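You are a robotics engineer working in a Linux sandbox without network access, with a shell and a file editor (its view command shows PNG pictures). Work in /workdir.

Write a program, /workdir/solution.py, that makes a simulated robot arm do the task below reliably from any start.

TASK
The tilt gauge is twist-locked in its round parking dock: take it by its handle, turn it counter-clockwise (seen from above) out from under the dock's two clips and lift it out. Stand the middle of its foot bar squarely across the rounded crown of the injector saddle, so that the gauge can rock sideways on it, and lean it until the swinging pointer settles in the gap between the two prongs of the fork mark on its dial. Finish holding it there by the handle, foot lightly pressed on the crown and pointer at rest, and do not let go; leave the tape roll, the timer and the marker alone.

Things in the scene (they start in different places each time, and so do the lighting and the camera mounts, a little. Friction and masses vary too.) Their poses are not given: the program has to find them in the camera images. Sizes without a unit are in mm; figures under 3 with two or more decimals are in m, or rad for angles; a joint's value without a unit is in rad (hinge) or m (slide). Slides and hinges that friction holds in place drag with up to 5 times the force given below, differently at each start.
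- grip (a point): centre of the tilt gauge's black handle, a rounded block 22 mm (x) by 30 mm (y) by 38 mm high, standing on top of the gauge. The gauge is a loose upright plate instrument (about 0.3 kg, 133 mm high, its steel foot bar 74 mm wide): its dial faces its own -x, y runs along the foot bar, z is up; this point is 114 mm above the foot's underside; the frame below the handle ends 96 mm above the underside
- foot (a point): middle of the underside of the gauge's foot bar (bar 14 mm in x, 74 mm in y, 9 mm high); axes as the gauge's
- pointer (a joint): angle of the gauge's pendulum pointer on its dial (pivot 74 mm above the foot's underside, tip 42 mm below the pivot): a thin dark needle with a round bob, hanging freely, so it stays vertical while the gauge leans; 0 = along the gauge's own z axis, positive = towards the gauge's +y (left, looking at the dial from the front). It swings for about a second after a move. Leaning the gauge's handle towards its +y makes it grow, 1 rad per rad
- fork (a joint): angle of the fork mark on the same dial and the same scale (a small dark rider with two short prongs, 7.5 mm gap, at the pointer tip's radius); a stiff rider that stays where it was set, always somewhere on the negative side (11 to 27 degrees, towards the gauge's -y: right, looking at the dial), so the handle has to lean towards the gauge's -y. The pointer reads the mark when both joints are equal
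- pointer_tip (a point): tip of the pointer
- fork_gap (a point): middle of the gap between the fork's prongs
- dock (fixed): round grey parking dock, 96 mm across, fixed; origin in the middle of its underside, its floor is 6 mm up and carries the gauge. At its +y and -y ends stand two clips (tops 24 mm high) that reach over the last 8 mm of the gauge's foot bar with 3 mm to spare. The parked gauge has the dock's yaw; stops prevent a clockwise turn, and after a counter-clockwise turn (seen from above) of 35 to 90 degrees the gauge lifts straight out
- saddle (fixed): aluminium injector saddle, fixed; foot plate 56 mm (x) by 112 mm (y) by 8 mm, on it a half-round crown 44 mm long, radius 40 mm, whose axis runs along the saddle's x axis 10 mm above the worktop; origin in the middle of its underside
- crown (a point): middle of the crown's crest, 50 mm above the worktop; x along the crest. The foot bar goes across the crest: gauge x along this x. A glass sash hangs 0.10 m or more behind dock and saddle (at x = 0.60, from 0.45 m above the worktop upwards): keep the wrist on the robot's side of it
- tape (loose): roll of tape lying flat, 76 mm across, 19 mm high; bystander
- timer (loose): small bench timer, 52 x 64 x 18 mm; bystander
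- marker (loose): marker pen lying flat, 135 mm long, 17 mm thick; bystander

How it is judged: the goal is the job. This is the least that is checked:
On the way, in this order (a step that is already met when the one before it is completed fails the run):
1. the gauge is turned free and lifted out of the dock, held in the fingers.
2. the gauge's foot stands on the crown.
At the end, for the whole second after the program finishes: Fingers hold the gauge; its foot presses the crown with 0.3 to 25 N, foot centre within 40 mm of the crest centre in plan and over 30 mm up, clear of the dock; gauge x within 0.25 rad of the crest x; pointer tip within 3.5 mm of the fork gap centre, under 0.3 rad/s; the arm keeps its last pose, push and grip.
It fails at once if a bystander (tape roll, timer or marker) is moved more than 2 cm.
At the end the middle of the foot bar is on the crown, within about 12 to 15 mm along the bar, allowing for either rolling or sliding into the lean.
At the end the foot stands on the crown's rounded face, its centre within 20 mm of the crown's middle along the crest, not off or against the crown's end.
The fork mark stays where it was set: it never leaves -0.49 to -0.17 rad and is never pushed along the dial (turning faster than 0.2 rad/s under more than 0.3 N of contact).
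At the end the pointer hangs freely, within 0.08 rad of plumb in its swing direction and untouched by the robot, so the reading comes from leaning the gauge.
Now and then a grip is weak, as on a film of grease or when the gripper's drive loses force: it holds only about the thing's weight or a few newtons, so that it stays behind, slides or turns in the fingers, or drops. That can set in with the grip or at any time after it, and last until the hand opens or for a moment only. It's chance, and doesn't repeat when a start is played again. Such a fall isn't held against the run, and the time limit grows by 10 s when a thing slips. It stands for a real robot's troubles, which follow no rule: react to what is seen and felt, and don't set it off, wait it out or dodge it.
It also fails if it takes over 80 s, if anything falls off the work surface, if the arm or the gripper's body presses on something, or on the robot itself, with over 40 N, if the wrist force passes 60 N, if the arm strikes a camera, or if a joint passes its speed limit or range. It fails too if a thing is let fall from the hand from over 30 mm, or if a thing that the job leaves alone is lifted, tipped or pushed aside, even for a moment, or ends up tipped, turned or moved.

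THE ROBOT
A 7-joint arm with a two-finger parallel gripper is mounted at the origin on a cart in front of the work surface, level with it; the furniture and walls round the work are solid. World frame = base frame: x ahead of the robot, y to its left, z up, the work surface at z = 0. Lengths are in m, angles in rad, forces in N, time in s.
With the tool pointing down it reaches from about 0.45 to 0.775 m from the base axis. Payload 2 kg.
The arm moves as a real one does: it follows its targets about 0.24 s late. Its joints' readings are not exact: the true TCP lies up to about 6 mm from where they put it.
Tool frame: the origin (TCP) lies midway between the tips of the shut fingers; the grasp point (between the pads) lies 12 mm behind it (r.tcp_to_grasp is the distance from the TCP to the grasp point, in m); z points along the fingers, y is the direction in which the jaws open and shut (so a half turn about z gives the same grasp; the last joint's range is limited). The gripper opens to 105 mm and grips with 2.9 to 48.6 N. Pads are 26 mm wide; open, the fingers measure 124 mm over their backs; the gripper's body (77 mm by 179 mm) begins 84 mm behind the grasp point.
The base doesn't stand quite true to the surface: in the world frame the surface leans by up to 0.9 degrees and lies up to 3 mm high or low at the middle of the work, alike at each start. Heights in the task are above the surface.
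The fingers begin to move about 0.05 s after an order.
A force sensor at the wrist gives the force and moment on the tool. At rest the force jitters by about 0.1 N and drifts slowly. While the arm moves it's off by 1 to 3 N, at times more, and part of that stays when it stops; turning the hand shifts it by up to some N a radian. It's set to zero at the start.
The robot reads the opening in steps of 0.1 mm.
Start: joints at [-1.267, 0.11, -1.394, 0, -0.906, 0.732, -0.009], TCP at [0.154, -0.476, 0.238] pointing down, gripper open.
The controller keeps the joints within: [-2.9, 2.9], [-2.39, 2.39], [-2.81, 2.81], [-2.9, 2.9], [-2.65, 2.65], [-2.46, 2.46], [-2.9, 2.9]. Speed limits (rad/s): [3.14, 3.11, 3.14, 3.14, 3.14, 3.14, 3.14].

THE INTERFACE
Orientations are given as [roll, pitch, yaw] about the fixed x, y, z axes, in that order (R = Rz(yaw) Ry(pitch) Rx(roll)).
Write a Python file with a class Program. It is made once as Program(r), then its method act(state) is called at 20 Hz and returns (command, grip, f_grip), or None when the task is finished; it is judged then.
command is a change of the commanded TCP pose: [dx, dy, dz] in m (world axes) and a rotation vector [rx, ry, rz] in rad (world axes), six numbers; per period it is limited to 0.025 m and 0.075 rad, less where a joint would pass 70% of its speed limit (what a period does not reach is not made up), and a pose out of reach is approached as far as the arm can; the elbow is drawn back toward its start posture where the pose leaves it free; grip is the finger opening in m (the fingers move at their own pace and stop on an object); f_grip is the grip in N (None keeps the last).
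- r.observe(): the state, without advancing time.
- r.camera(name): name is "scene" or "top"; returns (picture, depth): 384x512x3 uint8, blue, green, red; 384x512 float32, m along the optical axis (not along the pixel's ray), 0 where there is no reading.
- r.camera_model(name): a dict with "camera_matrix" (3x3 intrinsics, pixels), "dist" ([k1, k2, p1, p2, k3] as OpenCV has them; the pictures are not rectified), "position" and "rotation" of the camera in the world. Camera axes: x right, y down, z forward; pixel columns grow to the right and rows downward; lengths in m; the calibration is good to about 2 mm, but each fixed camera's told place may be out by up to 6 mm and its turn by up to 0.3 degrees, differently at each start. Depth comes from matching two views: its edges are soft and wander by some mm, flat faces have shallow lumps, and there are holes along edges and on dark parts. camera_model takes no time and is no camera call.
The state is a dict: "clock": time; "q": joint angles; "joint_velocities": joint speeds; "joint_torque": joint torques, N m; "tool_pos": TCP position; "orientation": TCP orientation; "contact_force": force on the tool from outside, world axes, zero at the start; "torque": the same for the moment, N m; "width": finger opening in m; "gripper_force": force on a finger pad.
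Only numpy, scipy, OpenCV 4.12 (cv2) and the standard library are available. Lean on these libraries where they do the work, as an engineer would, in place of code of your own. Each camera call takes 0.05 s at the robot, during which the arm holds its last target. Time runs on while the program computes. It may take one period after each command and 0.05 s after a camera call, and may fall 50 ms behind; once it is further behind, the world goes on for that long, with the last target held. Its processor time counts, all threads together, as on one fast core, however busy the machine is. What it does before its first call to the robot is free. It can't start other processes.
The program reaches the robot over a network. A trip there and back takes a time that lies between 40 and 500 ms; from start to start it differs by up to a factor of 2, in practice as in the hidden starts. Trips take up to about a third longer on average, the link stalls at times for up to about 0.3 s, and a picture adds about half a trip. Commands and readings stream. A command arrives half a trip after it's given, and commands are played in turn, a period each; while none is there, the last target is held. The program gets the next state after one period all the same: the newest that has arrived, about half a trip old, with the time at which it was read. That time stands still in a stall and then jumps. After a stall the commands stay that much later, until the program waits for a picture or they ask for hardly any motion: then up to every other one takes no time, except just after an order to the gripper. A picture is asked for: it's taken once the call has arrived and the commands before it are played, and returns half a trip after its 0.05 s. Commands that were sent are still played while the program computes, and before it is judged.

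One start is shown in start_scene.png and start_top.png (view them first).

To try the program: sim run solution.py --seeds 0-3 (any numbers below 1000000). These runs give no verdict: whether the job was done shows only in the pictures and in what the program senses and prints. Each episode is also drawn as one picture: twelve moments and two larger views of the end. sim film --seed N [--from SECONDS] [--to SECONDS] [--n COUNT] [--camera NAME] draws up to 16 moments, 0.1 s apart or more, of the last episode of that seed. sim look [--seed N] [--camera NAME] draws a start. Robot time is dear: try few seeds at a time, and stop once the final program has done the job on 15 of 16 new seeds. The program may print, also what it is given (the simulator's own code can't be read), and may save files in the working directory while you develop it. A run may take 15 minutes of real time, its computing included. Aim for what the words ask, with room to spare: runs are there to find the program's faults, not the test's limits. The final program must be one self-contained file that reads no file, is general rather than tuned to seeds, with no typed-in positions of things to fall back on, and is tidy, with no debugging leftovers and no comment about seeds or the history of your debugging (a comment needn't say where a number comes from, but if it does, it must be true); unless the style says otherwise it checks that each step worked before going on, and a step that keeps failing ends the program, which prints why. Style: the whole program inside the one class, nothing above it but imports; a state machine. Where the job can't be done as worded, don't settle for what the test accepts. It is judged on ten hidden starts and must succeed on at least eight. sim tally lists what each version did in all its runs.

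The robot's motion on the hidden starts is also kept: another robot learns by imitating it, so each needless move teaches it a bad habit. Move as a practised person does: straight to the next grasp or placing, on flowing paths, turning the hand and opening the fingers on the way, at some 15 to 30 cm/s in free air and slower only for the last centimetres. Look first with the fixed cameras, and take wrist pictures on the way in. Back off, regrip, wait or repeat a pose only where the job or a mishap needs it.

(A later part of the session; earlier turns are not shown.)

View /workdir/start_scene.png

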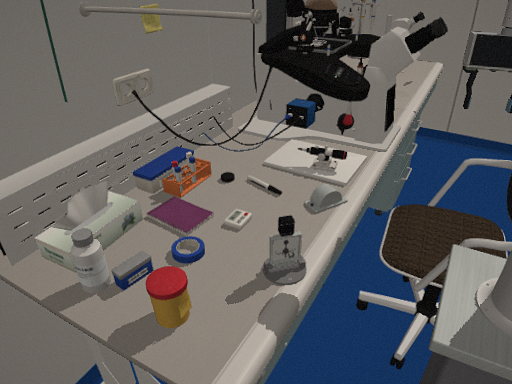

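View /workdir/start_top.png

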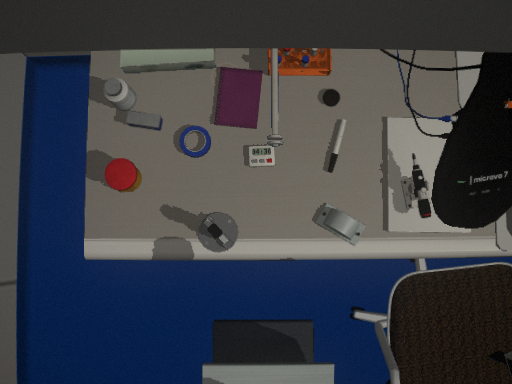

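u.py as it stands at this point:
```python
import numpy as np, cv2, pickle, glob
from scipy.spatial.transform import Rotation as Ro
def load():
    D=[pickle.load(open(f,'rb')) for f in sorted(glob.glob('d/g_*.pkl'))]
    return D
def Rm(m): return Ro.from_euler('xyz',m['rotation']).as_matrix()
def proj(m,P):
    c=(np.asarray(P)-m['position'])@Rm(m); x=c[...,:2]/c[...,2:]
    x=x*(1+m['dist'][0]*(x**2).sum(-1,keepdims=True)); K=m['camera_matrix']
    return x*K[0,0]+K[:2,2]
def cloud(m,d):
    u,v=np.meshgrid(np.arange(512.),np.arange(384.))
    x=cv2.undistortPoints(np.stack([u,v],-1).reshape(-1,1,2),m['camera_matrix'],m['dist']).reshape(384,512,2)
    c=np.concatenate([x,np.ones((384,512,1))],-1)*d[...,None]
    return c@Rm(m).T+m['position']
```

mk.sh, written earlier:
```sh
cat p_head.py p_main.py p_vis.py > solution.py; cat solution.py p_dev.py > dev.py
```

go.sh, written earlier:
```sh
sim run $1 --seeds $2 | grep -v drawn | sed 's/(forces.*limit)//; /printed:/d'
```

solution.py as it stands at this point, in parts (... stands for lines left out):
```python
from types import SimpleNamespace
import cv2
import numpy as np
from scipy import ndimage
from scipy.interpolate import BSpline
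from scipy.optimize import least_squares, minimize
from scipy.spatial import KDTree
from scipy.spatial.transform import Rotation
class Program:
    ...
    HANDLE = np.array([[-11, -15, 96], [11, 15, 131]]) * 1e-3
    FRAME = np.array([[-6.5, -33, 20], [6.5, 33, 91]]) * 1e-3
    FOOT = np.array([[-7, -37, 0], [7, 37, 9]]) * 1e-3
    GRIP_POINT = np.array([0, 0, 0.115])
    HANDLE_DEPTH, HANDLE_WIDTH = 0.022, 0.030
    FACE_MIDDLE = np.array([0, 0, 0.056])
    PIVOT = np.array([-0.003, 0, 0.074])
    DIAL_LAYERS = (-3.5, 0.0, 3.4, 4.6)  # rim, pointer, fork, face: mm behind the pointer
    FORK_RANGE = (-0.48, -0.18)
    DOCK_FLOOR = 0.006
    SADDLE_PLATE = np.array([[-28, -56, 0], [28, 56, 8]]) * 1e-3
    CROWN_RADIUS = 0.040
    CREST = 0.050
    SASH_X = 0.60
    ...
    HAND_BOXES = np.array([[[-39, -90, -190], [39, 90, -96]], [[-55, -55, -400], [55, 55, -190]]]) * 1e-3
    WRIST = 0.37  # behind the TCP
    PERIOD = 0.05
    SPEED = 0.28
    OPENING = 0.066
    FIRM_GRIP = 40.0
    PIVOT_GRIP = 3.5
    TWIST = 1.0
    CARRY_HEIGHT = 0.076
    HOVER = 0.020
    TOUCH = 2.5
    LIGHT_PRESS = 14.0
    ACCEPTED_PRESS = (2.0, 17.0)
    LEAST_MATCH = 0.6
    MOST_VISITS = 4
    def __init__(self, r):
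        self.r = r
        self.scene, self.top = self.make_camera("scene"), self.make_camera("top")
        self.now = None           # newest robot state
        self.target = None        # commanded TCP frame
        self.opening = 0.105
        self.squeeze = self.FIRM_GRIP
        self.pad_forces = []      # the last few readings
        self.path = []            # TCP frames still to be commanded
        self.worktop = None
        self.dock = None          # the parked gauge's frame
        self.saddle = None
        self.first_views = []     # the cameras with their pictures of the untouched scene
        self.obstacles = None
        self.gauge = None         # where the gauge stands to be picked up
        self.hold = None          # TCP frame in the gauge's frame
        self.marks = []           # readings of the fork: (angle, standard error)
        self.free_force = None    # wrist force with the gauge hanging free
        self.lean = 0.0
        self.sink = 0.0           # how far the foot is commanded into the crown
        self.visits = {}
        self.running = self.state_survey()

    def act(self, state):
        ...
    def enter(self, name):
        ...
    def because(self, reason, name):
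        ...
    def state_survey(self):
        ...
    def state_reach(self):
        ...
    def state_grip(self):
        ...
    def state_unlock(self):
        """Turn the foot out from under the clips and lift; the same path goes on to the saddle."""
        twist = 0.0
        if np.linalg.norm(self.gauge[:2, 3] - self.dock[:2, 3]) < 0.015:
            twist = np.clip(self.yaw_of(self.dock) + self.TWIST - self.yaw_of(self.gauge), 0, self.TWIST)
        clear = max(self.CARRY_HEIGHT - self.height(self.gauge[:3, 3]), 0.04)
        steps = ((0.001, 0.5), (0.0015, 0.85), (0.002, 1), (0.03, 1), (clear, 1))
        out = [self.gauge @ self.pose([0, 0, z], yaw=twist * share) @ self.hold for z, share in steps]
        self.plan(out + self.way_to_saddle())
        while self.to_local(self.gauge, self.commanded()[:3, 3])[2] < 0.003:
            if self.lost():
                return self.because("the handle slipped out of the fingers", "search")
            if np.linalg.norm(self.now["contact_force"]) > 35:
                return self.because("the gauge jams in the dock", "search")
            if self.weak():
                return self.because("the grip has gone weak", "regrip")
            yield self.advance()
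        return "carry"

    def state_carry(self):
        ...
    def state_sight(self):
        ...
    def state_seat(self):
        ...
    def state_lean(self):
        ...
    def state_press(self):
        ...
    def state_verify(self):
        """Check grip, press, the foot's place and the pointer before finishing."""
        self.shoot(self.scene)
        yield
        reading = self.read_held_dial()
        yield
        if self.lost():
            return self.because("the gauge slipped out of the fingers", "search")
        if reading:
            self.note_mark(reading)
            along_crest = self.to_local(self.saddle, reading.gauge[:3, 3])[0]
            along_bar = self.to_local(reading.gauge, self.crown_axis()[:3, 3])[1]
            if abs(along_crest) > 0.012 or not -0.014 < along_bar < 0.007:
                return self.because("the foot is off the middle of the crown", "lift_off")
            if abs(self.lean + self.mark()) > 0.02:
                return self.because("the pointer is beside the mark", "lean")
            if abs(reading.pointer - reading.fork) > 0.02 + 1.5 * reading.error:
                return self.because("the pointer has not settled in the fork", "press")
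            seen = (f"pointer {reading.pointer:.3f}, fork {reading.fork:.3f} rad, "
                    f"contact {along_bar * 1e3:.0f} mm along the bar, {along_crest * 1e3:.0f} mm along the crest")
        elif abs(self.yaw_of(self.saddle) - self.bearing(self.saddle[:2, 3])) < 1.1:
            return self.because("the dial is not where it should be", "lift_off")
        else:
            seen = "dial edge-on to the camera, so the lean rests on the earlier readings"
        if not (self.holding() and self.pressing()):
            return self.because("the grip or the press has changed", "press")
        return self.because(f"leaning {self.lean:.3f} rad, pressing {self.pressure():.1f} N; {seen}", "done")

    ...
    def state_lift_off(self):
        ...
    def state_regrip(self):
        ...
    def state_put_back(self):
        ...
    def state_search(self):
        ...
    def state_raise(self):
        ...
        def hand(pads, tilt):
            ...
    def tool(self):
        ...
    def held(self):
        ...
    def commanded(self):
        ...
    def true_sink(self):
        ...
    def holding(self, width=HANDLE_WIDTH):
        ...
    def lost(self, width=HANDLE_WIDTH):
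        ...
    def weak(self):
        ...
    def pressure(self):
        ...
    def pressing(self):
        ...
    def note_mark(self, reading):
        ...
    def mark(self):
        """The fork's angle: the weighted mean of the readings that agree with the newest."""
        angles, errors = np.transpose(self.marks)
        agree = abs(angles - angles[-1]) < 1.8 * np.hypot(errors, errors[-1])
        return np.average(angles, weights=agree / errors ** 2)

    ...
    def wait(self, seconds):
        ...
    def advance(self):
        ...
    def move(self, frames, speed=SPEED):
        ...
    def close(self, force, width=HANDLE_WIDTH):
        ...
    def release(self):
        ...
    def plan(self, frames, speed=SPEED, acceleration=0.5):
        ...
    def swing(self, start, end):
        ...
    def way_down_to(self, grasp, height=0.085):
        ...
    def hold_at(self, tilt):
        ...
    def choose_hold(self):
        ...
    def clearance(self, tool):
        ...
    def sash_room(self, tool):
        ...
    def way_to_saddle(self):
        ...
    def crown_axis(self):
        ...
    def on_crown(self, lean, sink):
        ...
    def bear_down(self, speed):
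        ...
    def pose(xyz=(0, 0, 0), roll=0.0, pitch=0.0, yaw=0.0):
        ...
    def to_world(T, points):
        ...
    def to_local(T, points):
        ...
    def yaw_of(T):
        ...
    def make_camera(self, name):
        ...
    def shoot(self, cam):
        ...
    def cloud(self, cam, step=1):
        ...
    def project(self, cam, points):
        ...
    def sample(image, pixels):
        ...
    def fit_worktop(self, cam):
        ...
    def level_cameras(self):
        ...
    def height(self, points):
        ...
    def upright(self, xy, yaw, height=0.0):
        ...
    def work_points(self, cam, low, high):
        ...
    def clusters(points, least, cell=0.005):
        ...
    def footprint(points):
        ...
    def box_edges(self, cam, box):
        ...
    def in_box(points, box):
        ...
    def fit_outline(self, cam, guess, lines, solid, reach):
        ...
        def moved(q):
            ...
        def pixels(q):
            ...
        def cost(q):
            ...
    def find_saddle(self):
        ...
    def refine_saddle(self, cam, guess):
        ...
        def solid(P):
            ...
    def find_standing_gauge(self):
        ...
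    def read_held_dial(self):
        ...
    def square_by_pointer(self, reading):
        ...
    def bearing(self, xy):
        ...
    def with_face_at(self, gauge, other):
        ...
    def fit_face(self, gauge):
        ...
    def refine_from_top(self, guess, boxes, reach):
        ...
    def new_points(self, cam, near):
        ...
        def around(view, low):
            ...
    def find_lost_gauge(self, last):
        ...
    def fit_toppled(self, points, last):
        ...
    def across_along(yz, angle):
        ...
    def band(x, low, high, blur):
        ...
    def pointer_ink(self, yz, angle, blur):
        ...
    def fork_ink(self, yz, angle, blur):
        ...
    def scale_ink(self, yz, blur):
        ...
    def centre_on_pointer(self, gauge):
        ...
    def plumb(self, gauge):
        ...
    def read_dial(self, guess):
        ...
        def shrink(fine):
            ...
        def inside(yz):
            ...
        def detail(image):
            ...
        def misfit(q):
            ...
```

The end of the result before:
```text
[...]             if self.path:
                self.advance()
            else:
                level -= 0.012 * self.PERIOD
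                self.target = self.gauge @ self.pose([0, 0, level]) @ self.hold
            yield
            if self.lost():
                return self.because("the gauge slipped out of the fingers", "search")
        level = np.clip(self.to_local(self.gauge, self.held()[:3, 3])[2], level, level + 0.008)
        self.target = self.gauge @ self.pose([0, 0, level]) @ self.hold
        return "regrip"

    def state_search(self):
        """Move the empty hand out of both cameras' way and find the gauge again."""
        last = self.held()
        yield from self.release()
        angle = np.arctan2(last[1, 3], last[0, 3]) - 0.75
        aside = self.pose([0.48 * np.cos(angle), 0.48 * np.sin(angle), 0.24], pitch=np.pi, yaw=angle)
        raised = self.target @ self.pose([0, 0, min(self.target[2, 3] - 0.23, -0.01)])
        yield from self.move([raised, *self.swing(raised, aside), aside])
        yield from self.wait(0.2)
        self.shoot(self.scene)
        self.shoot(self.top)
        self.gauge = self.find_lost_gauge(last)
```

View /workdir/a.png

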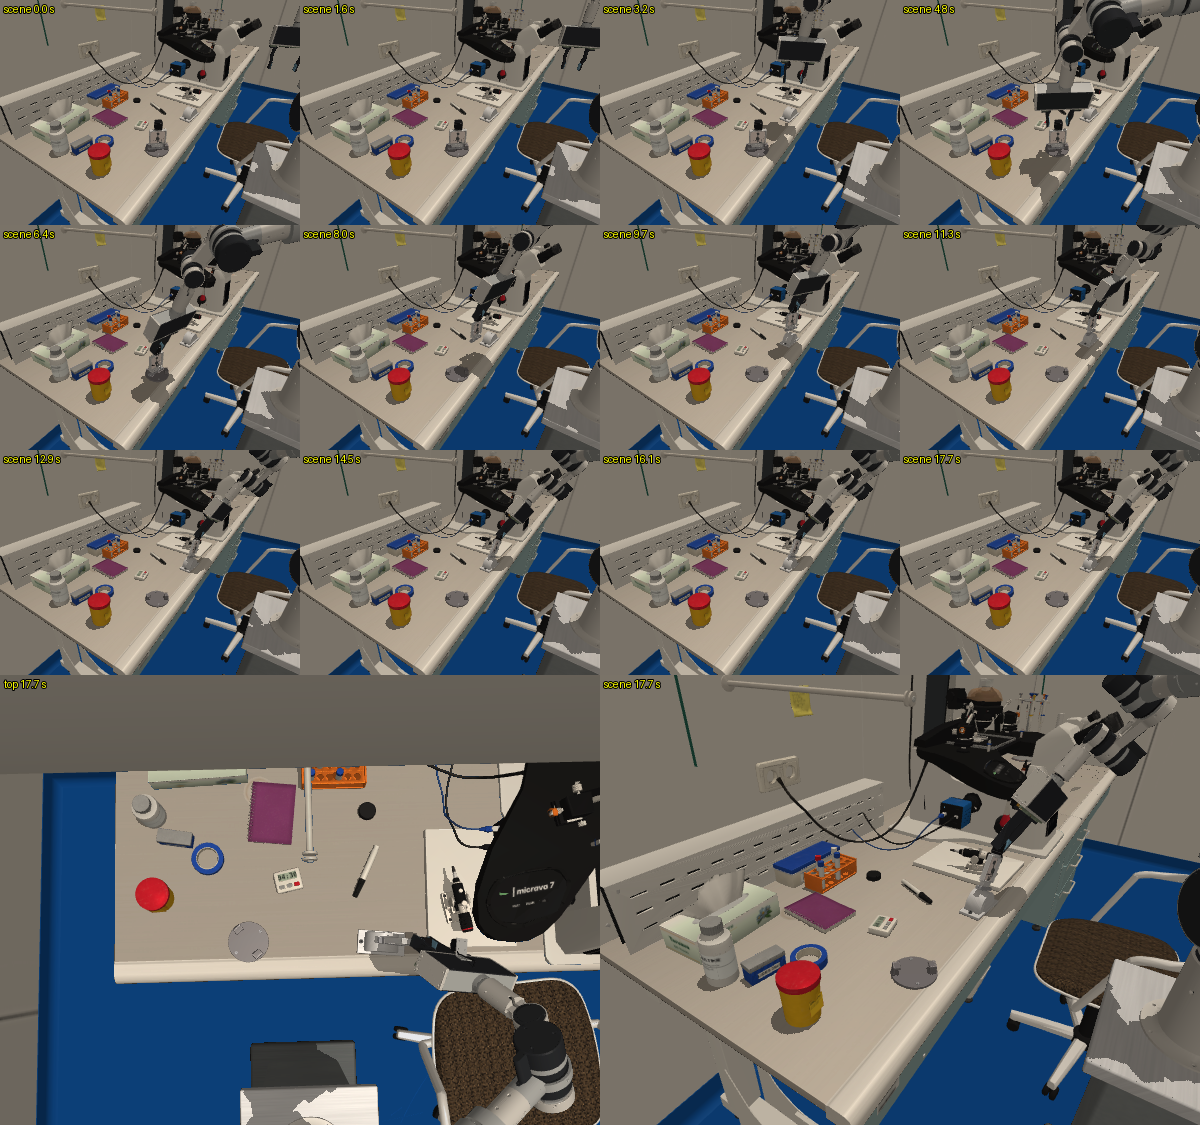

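```bash
cd /workdir; python3 - <<'E'
s=open('p_main.py').read()
s=s.replace('''            if np.linalg.norm(self.now["contact_force"]) > 35:
                return self.because("the gauge jams in the dock", "search")
            if self.weak():
                return self.because("the grip has gone weak", "regrip")
''','''            if self.weak():
                return self.because("the grip has gone weak", "regrip")
            if np.linalg.norm(self.now["contact_force"]) > 35 or self.now["width"] > self.HANDLE_WIDTH + 0.004:
                return self.because("the gauge jams in the dock", "search")
''')
s=s.replace('''agree with the newest."""''','''agree with the newest clear one."""''').replace('''        agree = abs(angles - angles[-1]) < 1.8 * np.hypot(errors, errors[-1])''','''        newest = np.flatnonzero(errors <= max(0.04, errors.min()))[-1]
        agree = abs(angles - angles[newest]) < 1.8 * np.hypot(errors, errors[newest])''')
s=s.replace("along_bar < 0.007","along_bar < 0.009").replace("(angle, standard error)","(angle, likely error)")
open('p_main.py','w').write(s)
E
sh mk.sh; awk 'length>120' solution.py; wc -l solution.py; sh go.sh solution.py 100-107;  sh go.sh solution.py 108-115
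```

```text
934 solution.py
seed 100: ran (17.28 s, 0.27 s of it while the program computed)
  peaks : {'wrist_N': 23.3, 'joint_speed': 0.45}
    15.8 s: leaning 0.317 rad, pressing 11.0 N; pointer -0.275, fork -0.313 rad, contact -4 mm along the bar, -0 mm along the crest -> done
seed 101: ran (15.11 s, 0.23 s of it while the program computed)
  peaks : {'wrist_N': 16.15, 'joint_speed': 0.39}
    13.6 s: leaning 0.455 rad, pressing 8.7 N; pointer -0.462, fork -0.462 rad, contact -5 mm along the bar, 4 mm along the crest -> done
seed 102: ran (15.5 s, 0.27 s of it while the program computed)
  peaks : {'wrist_N': 23.37, 'joint_speed': 0.42}
    14.0 s: leaning 0.342 rad, pressing 8.9 N; pointer -0.342, fork -0.360 rad, contact 2 mm along the bar, 5 mm along the crest -> done
seed 103: ran (14.0 s, 0.23 s of it while the program computed)
  peaks : {'wrist_N': 16.03, 'joint_speed': 0.39}
    12.5 s: leaning 0.211 rad, pressing 10.4 N; pointer -0.199, fork -0.213 rad, contact -5 mm along the bar, 2 mm along the crest -> done
seed 104: ran (15.28 s, 0.1 s of it while the program computed)
  peaks : {'wrist_N': 6.76, 'joint_speed': 0.39}
    13.8 s: leaning 0.244 rad, pressing 4.8 N; pointer -0.180, fork -0.247 rad, contact -1 mm along the bar, 1 mm along the crest -> done
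seed 105: ran (16.4 s, 0.13 s of it while the program computed)
  peaks : {'wrist_N': 21.69, 'joint_speed': 0.46}
    14.9 s: leaning 0.401 rad, pressing 9.5 N; pointer -0.368, fork -0.392 rad, contact -2 mm along the bar, 4 mm along the crest -> done
seed 106: ran (14.48 s, 0.14 s of it while the program computed)
  peaks : {'wrist_N': 15.95, 'joint_speed': 0.39}
    13.0 s: leaning 0.431 rad, pressing 9.7 N; pointer -0.466, fork -0.470 rad, contact -9 mm along the bar, 3 mm along the crest -> done
seed 107: ran (16.42 s, 0.25 s of it while the program computed)
  peaks : {'wrist_N': 19.33, 'joint_speed': 0.68}
    14.9 s: leaning 0.451 rad, pressing 9.8 N; pointer -0.498, fork -0.490 rad, contact -10 mm along the bar, -4 mm along the crest -> done
8 run
seed 108: ran (17.62 s, 0.19 s of it while the program computed)
  peaks : {'wrist_N': 20.36, 'joint_speed': 0.59}
    16.1 s: leaning 0.440 rad, pressing 8.7 N; pointer -0.388, fork -0.495 rad, contact -11 mm along the bar, -2 mm along the crest -> done
seed 109: ran (14.43 s, 0.17 s of it while the program computed)
  peaks : {'wrist_N': 16.82, 'joint_speed': 0.39}
    13.0 s: leaning 0.405 rad, pressing 11.0 N; pointer -0.396, fork -0.400 rad, contact -9 mm along the bar, 1 mm along the crest -> done
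seed 110: ran (14.06 s, 0.17 s of it while the program computed)
  peaks : {'wrist_N': 15.64, 'joint_speed': 0.39}
    12.6 s: leaning 0.291 rad, pressing 10.6 N; pointer -0.287, fork -0.288 rad, contact -10 mm along the bar, 1 mm along the crest -> done
seed 111: ran (22.08 s, 0.18 s of it while the program computed)
  peaks : {'wrist_N': 15.36, 'joint_speed': 0.69}
    16.1 s: the pointer has not settled in the fork -> press
    17.1 s: the pointer has not settled in the fork -> press
    18.1 s: the pointer has not settled in the fork -> press
    20.6 s: the pointer has not settled in the fork -> press
    20.6 s: step 'press' has been tried 4 times -> failed
seed 112: ran (16.34 s, 0.11 s of it while the program computed)
  peaks : {'wrist_N': 13.47, 'joint_speed': 0.39}
    14.8 s: leaning 0.264 rad, pressing 10.4 N; pointer -0.263, fork -0.280 rad, contact -2 mm along the bar, 2 mm along the crest -> done
seed 113: ran (15.91 s, 0.18 s of it while the program computed)
  peaks : {'wrist_N': 13.77, 'joint_speed': 0.39}
    14.3 s: leaning 0.436 rad, pressing 11.5 N; pointer -0.441, fork -0.450 rad, contact -6 mm along the bar, 0 mm along the crest -> done
seed 114: ran (17.54 s, 0.22 s of it while the program computed)
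  peaks : {'wrist_N': 15.63, 'joint_speed': 0.39}
    16.0 s: leaning 0.417 rad, pressing 12.0 N; pointer -0.421, fork -0.424 rad, contact -9 mm along the bar, 0 mm along the crest -> done
seed 115: ran (14.58 s, 0.16 s of it while the program computed)
  peaks : {'wrist_N': 26.13, 'joint_speed': 0.41}
    13.1 s: leaning 0.423 rad, pressing 10.4 N; pointer -0.435, fork -0.429 rad, contact -11 mm along the bar, -1 mm along the crest -> done
8 run
```

```bash
cd /workdir; python3 - <<'E'
import cv2,glob,numpy as np,os
T=[]
for s in(104,106,107,108,111,102):
    im=cv2.imread(max(glob.glob('pics/film_*_%d.png'%s),key=os.path.getmtime)); T.append(cv2.resize(np.hstack([im[860:1040,190:530],im[840:1020,860:1060]]),None,fx=1.7,fy=1.7,interpolation=cv2.INTER_CUBIC))
cv2.imwrite('b.png',np.hstack([np.vstack(T[:3]),np.vstack(T[3:])]))
E
sh go.sh dev.py 104,106,107,108,111 | tee o.txt
cat > v8.py <<'E'
from u import *
import sys
m=load()[0]['scene_m'];C=[]
for i in sys.argv[1:]:
    d=pickle.load(open('d/x_%s.pkl'%i,'rb'));T=[]
    P=[p for p in d['pics'] if p[1]=='scene'][:3]
    for tag,n,g,dp,CT,st,hold in P:
        G=d['gauge']
        if tag!='survey':
            H=np.eye(4);H[:3,:3]=Ro.from_euler('xyz',st['orientation']).as_matrix();H[:3,3]=st['tool_pos'];G=H@np.linalg.inv(hold)
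        mm=dict(m,position=CT[:3,3],rotation=Ro.from_matrix(CT[:3,:3]).as_euler('xyz'));u,v=proj(mm,(G@[0,0,.05,1])[:3]).astype(int)
        t=g[v-22:v+22,u-18:u+18];T.append(cv2.resize(np.clip(t*230/t.max(),0,255).astype('u1'),None,fx=9,fy=9,interpolation=0))
    C.append(np.vstack(T))
cv2.imwrite('a.png',np.hstack(C))
E
python3 v8.py $(awk '$1=="id"{print $2}' o.txt)
```

View /workdir/a.png

View /workdir/b.png

```text
seed 104: ran (17.35 s, 0.17 s of it while the program computed)
  peaks : {'wrist_N': 15.26, 'joint_speed': 0.39}
    dock [0.485 0.211] -0.86 saddle [ 0.473 -0.092] -0.35 tilt 0.00 mark -0.245+-0.009
    sight fork -0.240+-0.025 ptr 0.008 plumb -0.000 match 0.93 off [-1.1 -1.1 -0.6] pitch -0.00 axis in gauge [  0.9   0.9 -60.3]
    verify fork -0.247+-0.034 ptr -0.229 plumb -0.244 match 0.94 off [ 0.7 -2.9 -0.6] pitch 0.00 axis in gauge [ -0.7  -1.5 -39.5]
    14.3 s: leaning 0.244 rad, pressing 10.2 N; pointer -0.229, fork -0.247 rad, contact -1 mm along the bar, 1 mm along the crest -> done
    id 71574 reach 0.0, grip 5.0, unlock 5.5, carry 6.7, sight 9.1, seat 9.5, lean 11.0, press 13.0, verify 13.9, done 14.3
    press min -0.5 max 18.1 end 10.3 sink 1.3 gripmin 39.9 track 1.4 q [-0.47  0.12 -1.61  0.24 -0.86  0.59 -0.15]
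    min clearance 0.016 reach
    AFTER press 10.0..10.4
seed 106: ran (16.11 s, 0.17 s of it while the program computed)
  peaks : {'wrist_N': 16.49, 'joint_speed': 0.39}
    dock [ 0.491 -0.181] -0.72 saddle [0.49  0.106] -0.48 tilt 0.00 mark -0.418+-0.025
    sight fork -0.439+-0.019 ptr -0.000 plumb -0.001 match 0.83 off [-1.5 -0.2 -0.7] pitch -0.00 axis in gauge [ -0.4  -0.  -61.6]
    verify fork -0.425+-0.026 ptr -0.366 plumb -0.431 match 0.79 off [-0.1  1.5  0.7] pitch -0.00 axis in gauge [ -1.6  -9.7 -40.4]
    13.1 s: leaning 0.431 rad, pressing 10.3 N; pointer -0.366, fork -0.425 rad, contact -10 mm along the bar, 2 mm along the crest -> done
    id 38333 reach 0.0, grip 3.6, unlock 4.2, carry 5.3, sight 7.8, seat 8.2, lean 9.6, press 12.1, verify 12.6, done 13.1
    press min 3.2 max 20.8 end 10.2 sink -1.0 gripmin 39.9 track 2.0 q [-0.25 -0.06 -1.85  0.44 -0.84  0.44  0.12]
    min clearance 0.044 carry
    AFTER press 10.1..10.5
seed 107: ran (17.78 s, 0.26 s of it while the program computed)
  peaks : {'wrist_N': 18.4, 'joint_speed': 0.68}
    dock [0.486 0.174] -0.51 saddle [ 0.482 -0.191] -0.00 tilt 0.50 mark -0.448+-0.017
    sight fork -0.438+-0.025 ptr -0.022 plumb -0.000 match 0.91 off [-0.9  0.6  1.6] pitch 0.00 axis in gauge [  0.9  -0.5 -62.2]
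    verify fork -0.500+-0.074 ptr -0.432 plumb -0.445 match 0.91 off [-2.5 -1.1  0.3] pitch -0.00 axis in gauge [  2.7  -6.7 -40.5]
    14.8 s: leaning 0.446 rad, pressing 10.4 N; pointer -0.432, fork -0.500 rad, contact -7 mm along the bar, -2 mm along the crest -> done
    id 758701 reach 0.0, grip 4.9, unlock 5.4, carry 6.6, sight 9.4, seat 9.7, lean 11.3, press 13.9, verify 14.4, done 14.8
    press min 1.3 max 10.7 end 10.4 sink 0.9 gripmin 39.9 track 1.2 q [-0.94  0.21 -1.69  0.66 -0.8   0.53 -0.98]
    min clearance 0.023 lean
    AFTER press 10.2..10.5
seed 108: ran (18.86 s, 0.24 s of it while the program computed)
  peaks : {'wrist_N': 20.36, 'joint_speed': 0.59}
    dock [0.485 0.199] -0.74 saddle [ 0.469 -0.189] -0.05 tilt 0.50 mark -0.441+-0.013
    sight fork -0.432+-0.026 ptr -0.004 plumb -0.000 match 0.93 off [-1.9 -3.3  1.8] pitch 0.00 axis in gauge [  1.2   3.  -63. ]
    verify fork -0.354+-0.075 ptr -0.373 plumb -0.439 match 0.90 off [-2.4  3.2 -1.6] pitch -0.00 axis in gauge [  2.1 -11.2 -40.4]
    15.8 s: leaning 0.439 rad, pressing 8.7 N; pointer -0.373, fork -0.354 rad, contact -11 mm along the bar, -2 mm along the crest -> done
    id 149990 reach 0.0, grip 5.3, unlock 5.9, carry 7.0, sight 9.8, seat 10.3, lean 12.2, press 14.8, verify 15.3, done 15.8
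    press min 2.8 max 9.2 end 8.9 sink -1.1 gripmin 39.9 track 0.9 q [-0.96  0.15 -1.74  0.67 -0.81  0.51 -0.99]
    min clearance 0.028 lean
    AFTER press 8.8..9.6
seed 111: ran (21.53 s, 0.2 s of it while the program computed)
  peaks : {'wrist_N': 15.36, 'joint_speed': 0.69}
    dock [0.471 0.124] -0.55 saddle [ 0.485 -0.189] -0.02 tilt 0.50 mark -0.351+-0.020
    sight fork -0.360+-0.024 ptr -0.064 plumb -0.000 match 0.76 off [ 1.2 -5.2 -0.1] pitch -0.00 axis in gauge [ -0.6   5.4 -60.2]
    verify fork -0.402+-0.065 ptr -0.142 plumb -0.348 match 0.84 off [-2.   1.   3.4] pitch 0.00 axis in gauge [  1.   -5.9 -41.8]
    16.0 s: the pointer has not settled in the fork -> press
    verify fork -0.400+-0.065 ptr -0.154 plumb -0.348 match 0.84 off [-2.7  3.1  3.5] pitch 0.00 axis in gauge [  1.6  -7.9 -41.9]
    17.0 s: the pointer has not settled in the fork -> press
    verify fork -0.423+-0.065 ptr -0.164 plumb -0.348 match 0.84 off [-1.7  0.8  2.8] pitch 0.00 axis in gauge [  0.6  -5.6 -41.1]
    18.0 s: the pointer has not settled in the fork -> press
    verify fork -0.404+-0.065 ptr -0.146 plumb -0.349 match 0.86 off [-1.9  0.2  3.5] pitch -0.00 axis in gauge [  1.1  -5.1 -41.8]
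    20.0 s: the pointer has not settled in the fork -> press
    20.0 s: step 'press' has been tried 4 times -> failed
    id 22548 reach 0.0, grip 4.8, unlock 5.5, carry 6.6, sight 9.2, seat 9.7, lean 11.5, press 13.9, verify 15.5, press 16.0, verify 16.5, press 17.0, verify 17.5, press 18.0, verify 19.5, press 20.0, failed 20.0
    press min -0.2 max 16.1 end 14.2 sink 2.0 gripmin 23.6 track 1.6 q [-0.86  0.1  -1.78  0.61 -0.77  0.43 -0.9 ]
    min clearance 0.024 press
5 run
```

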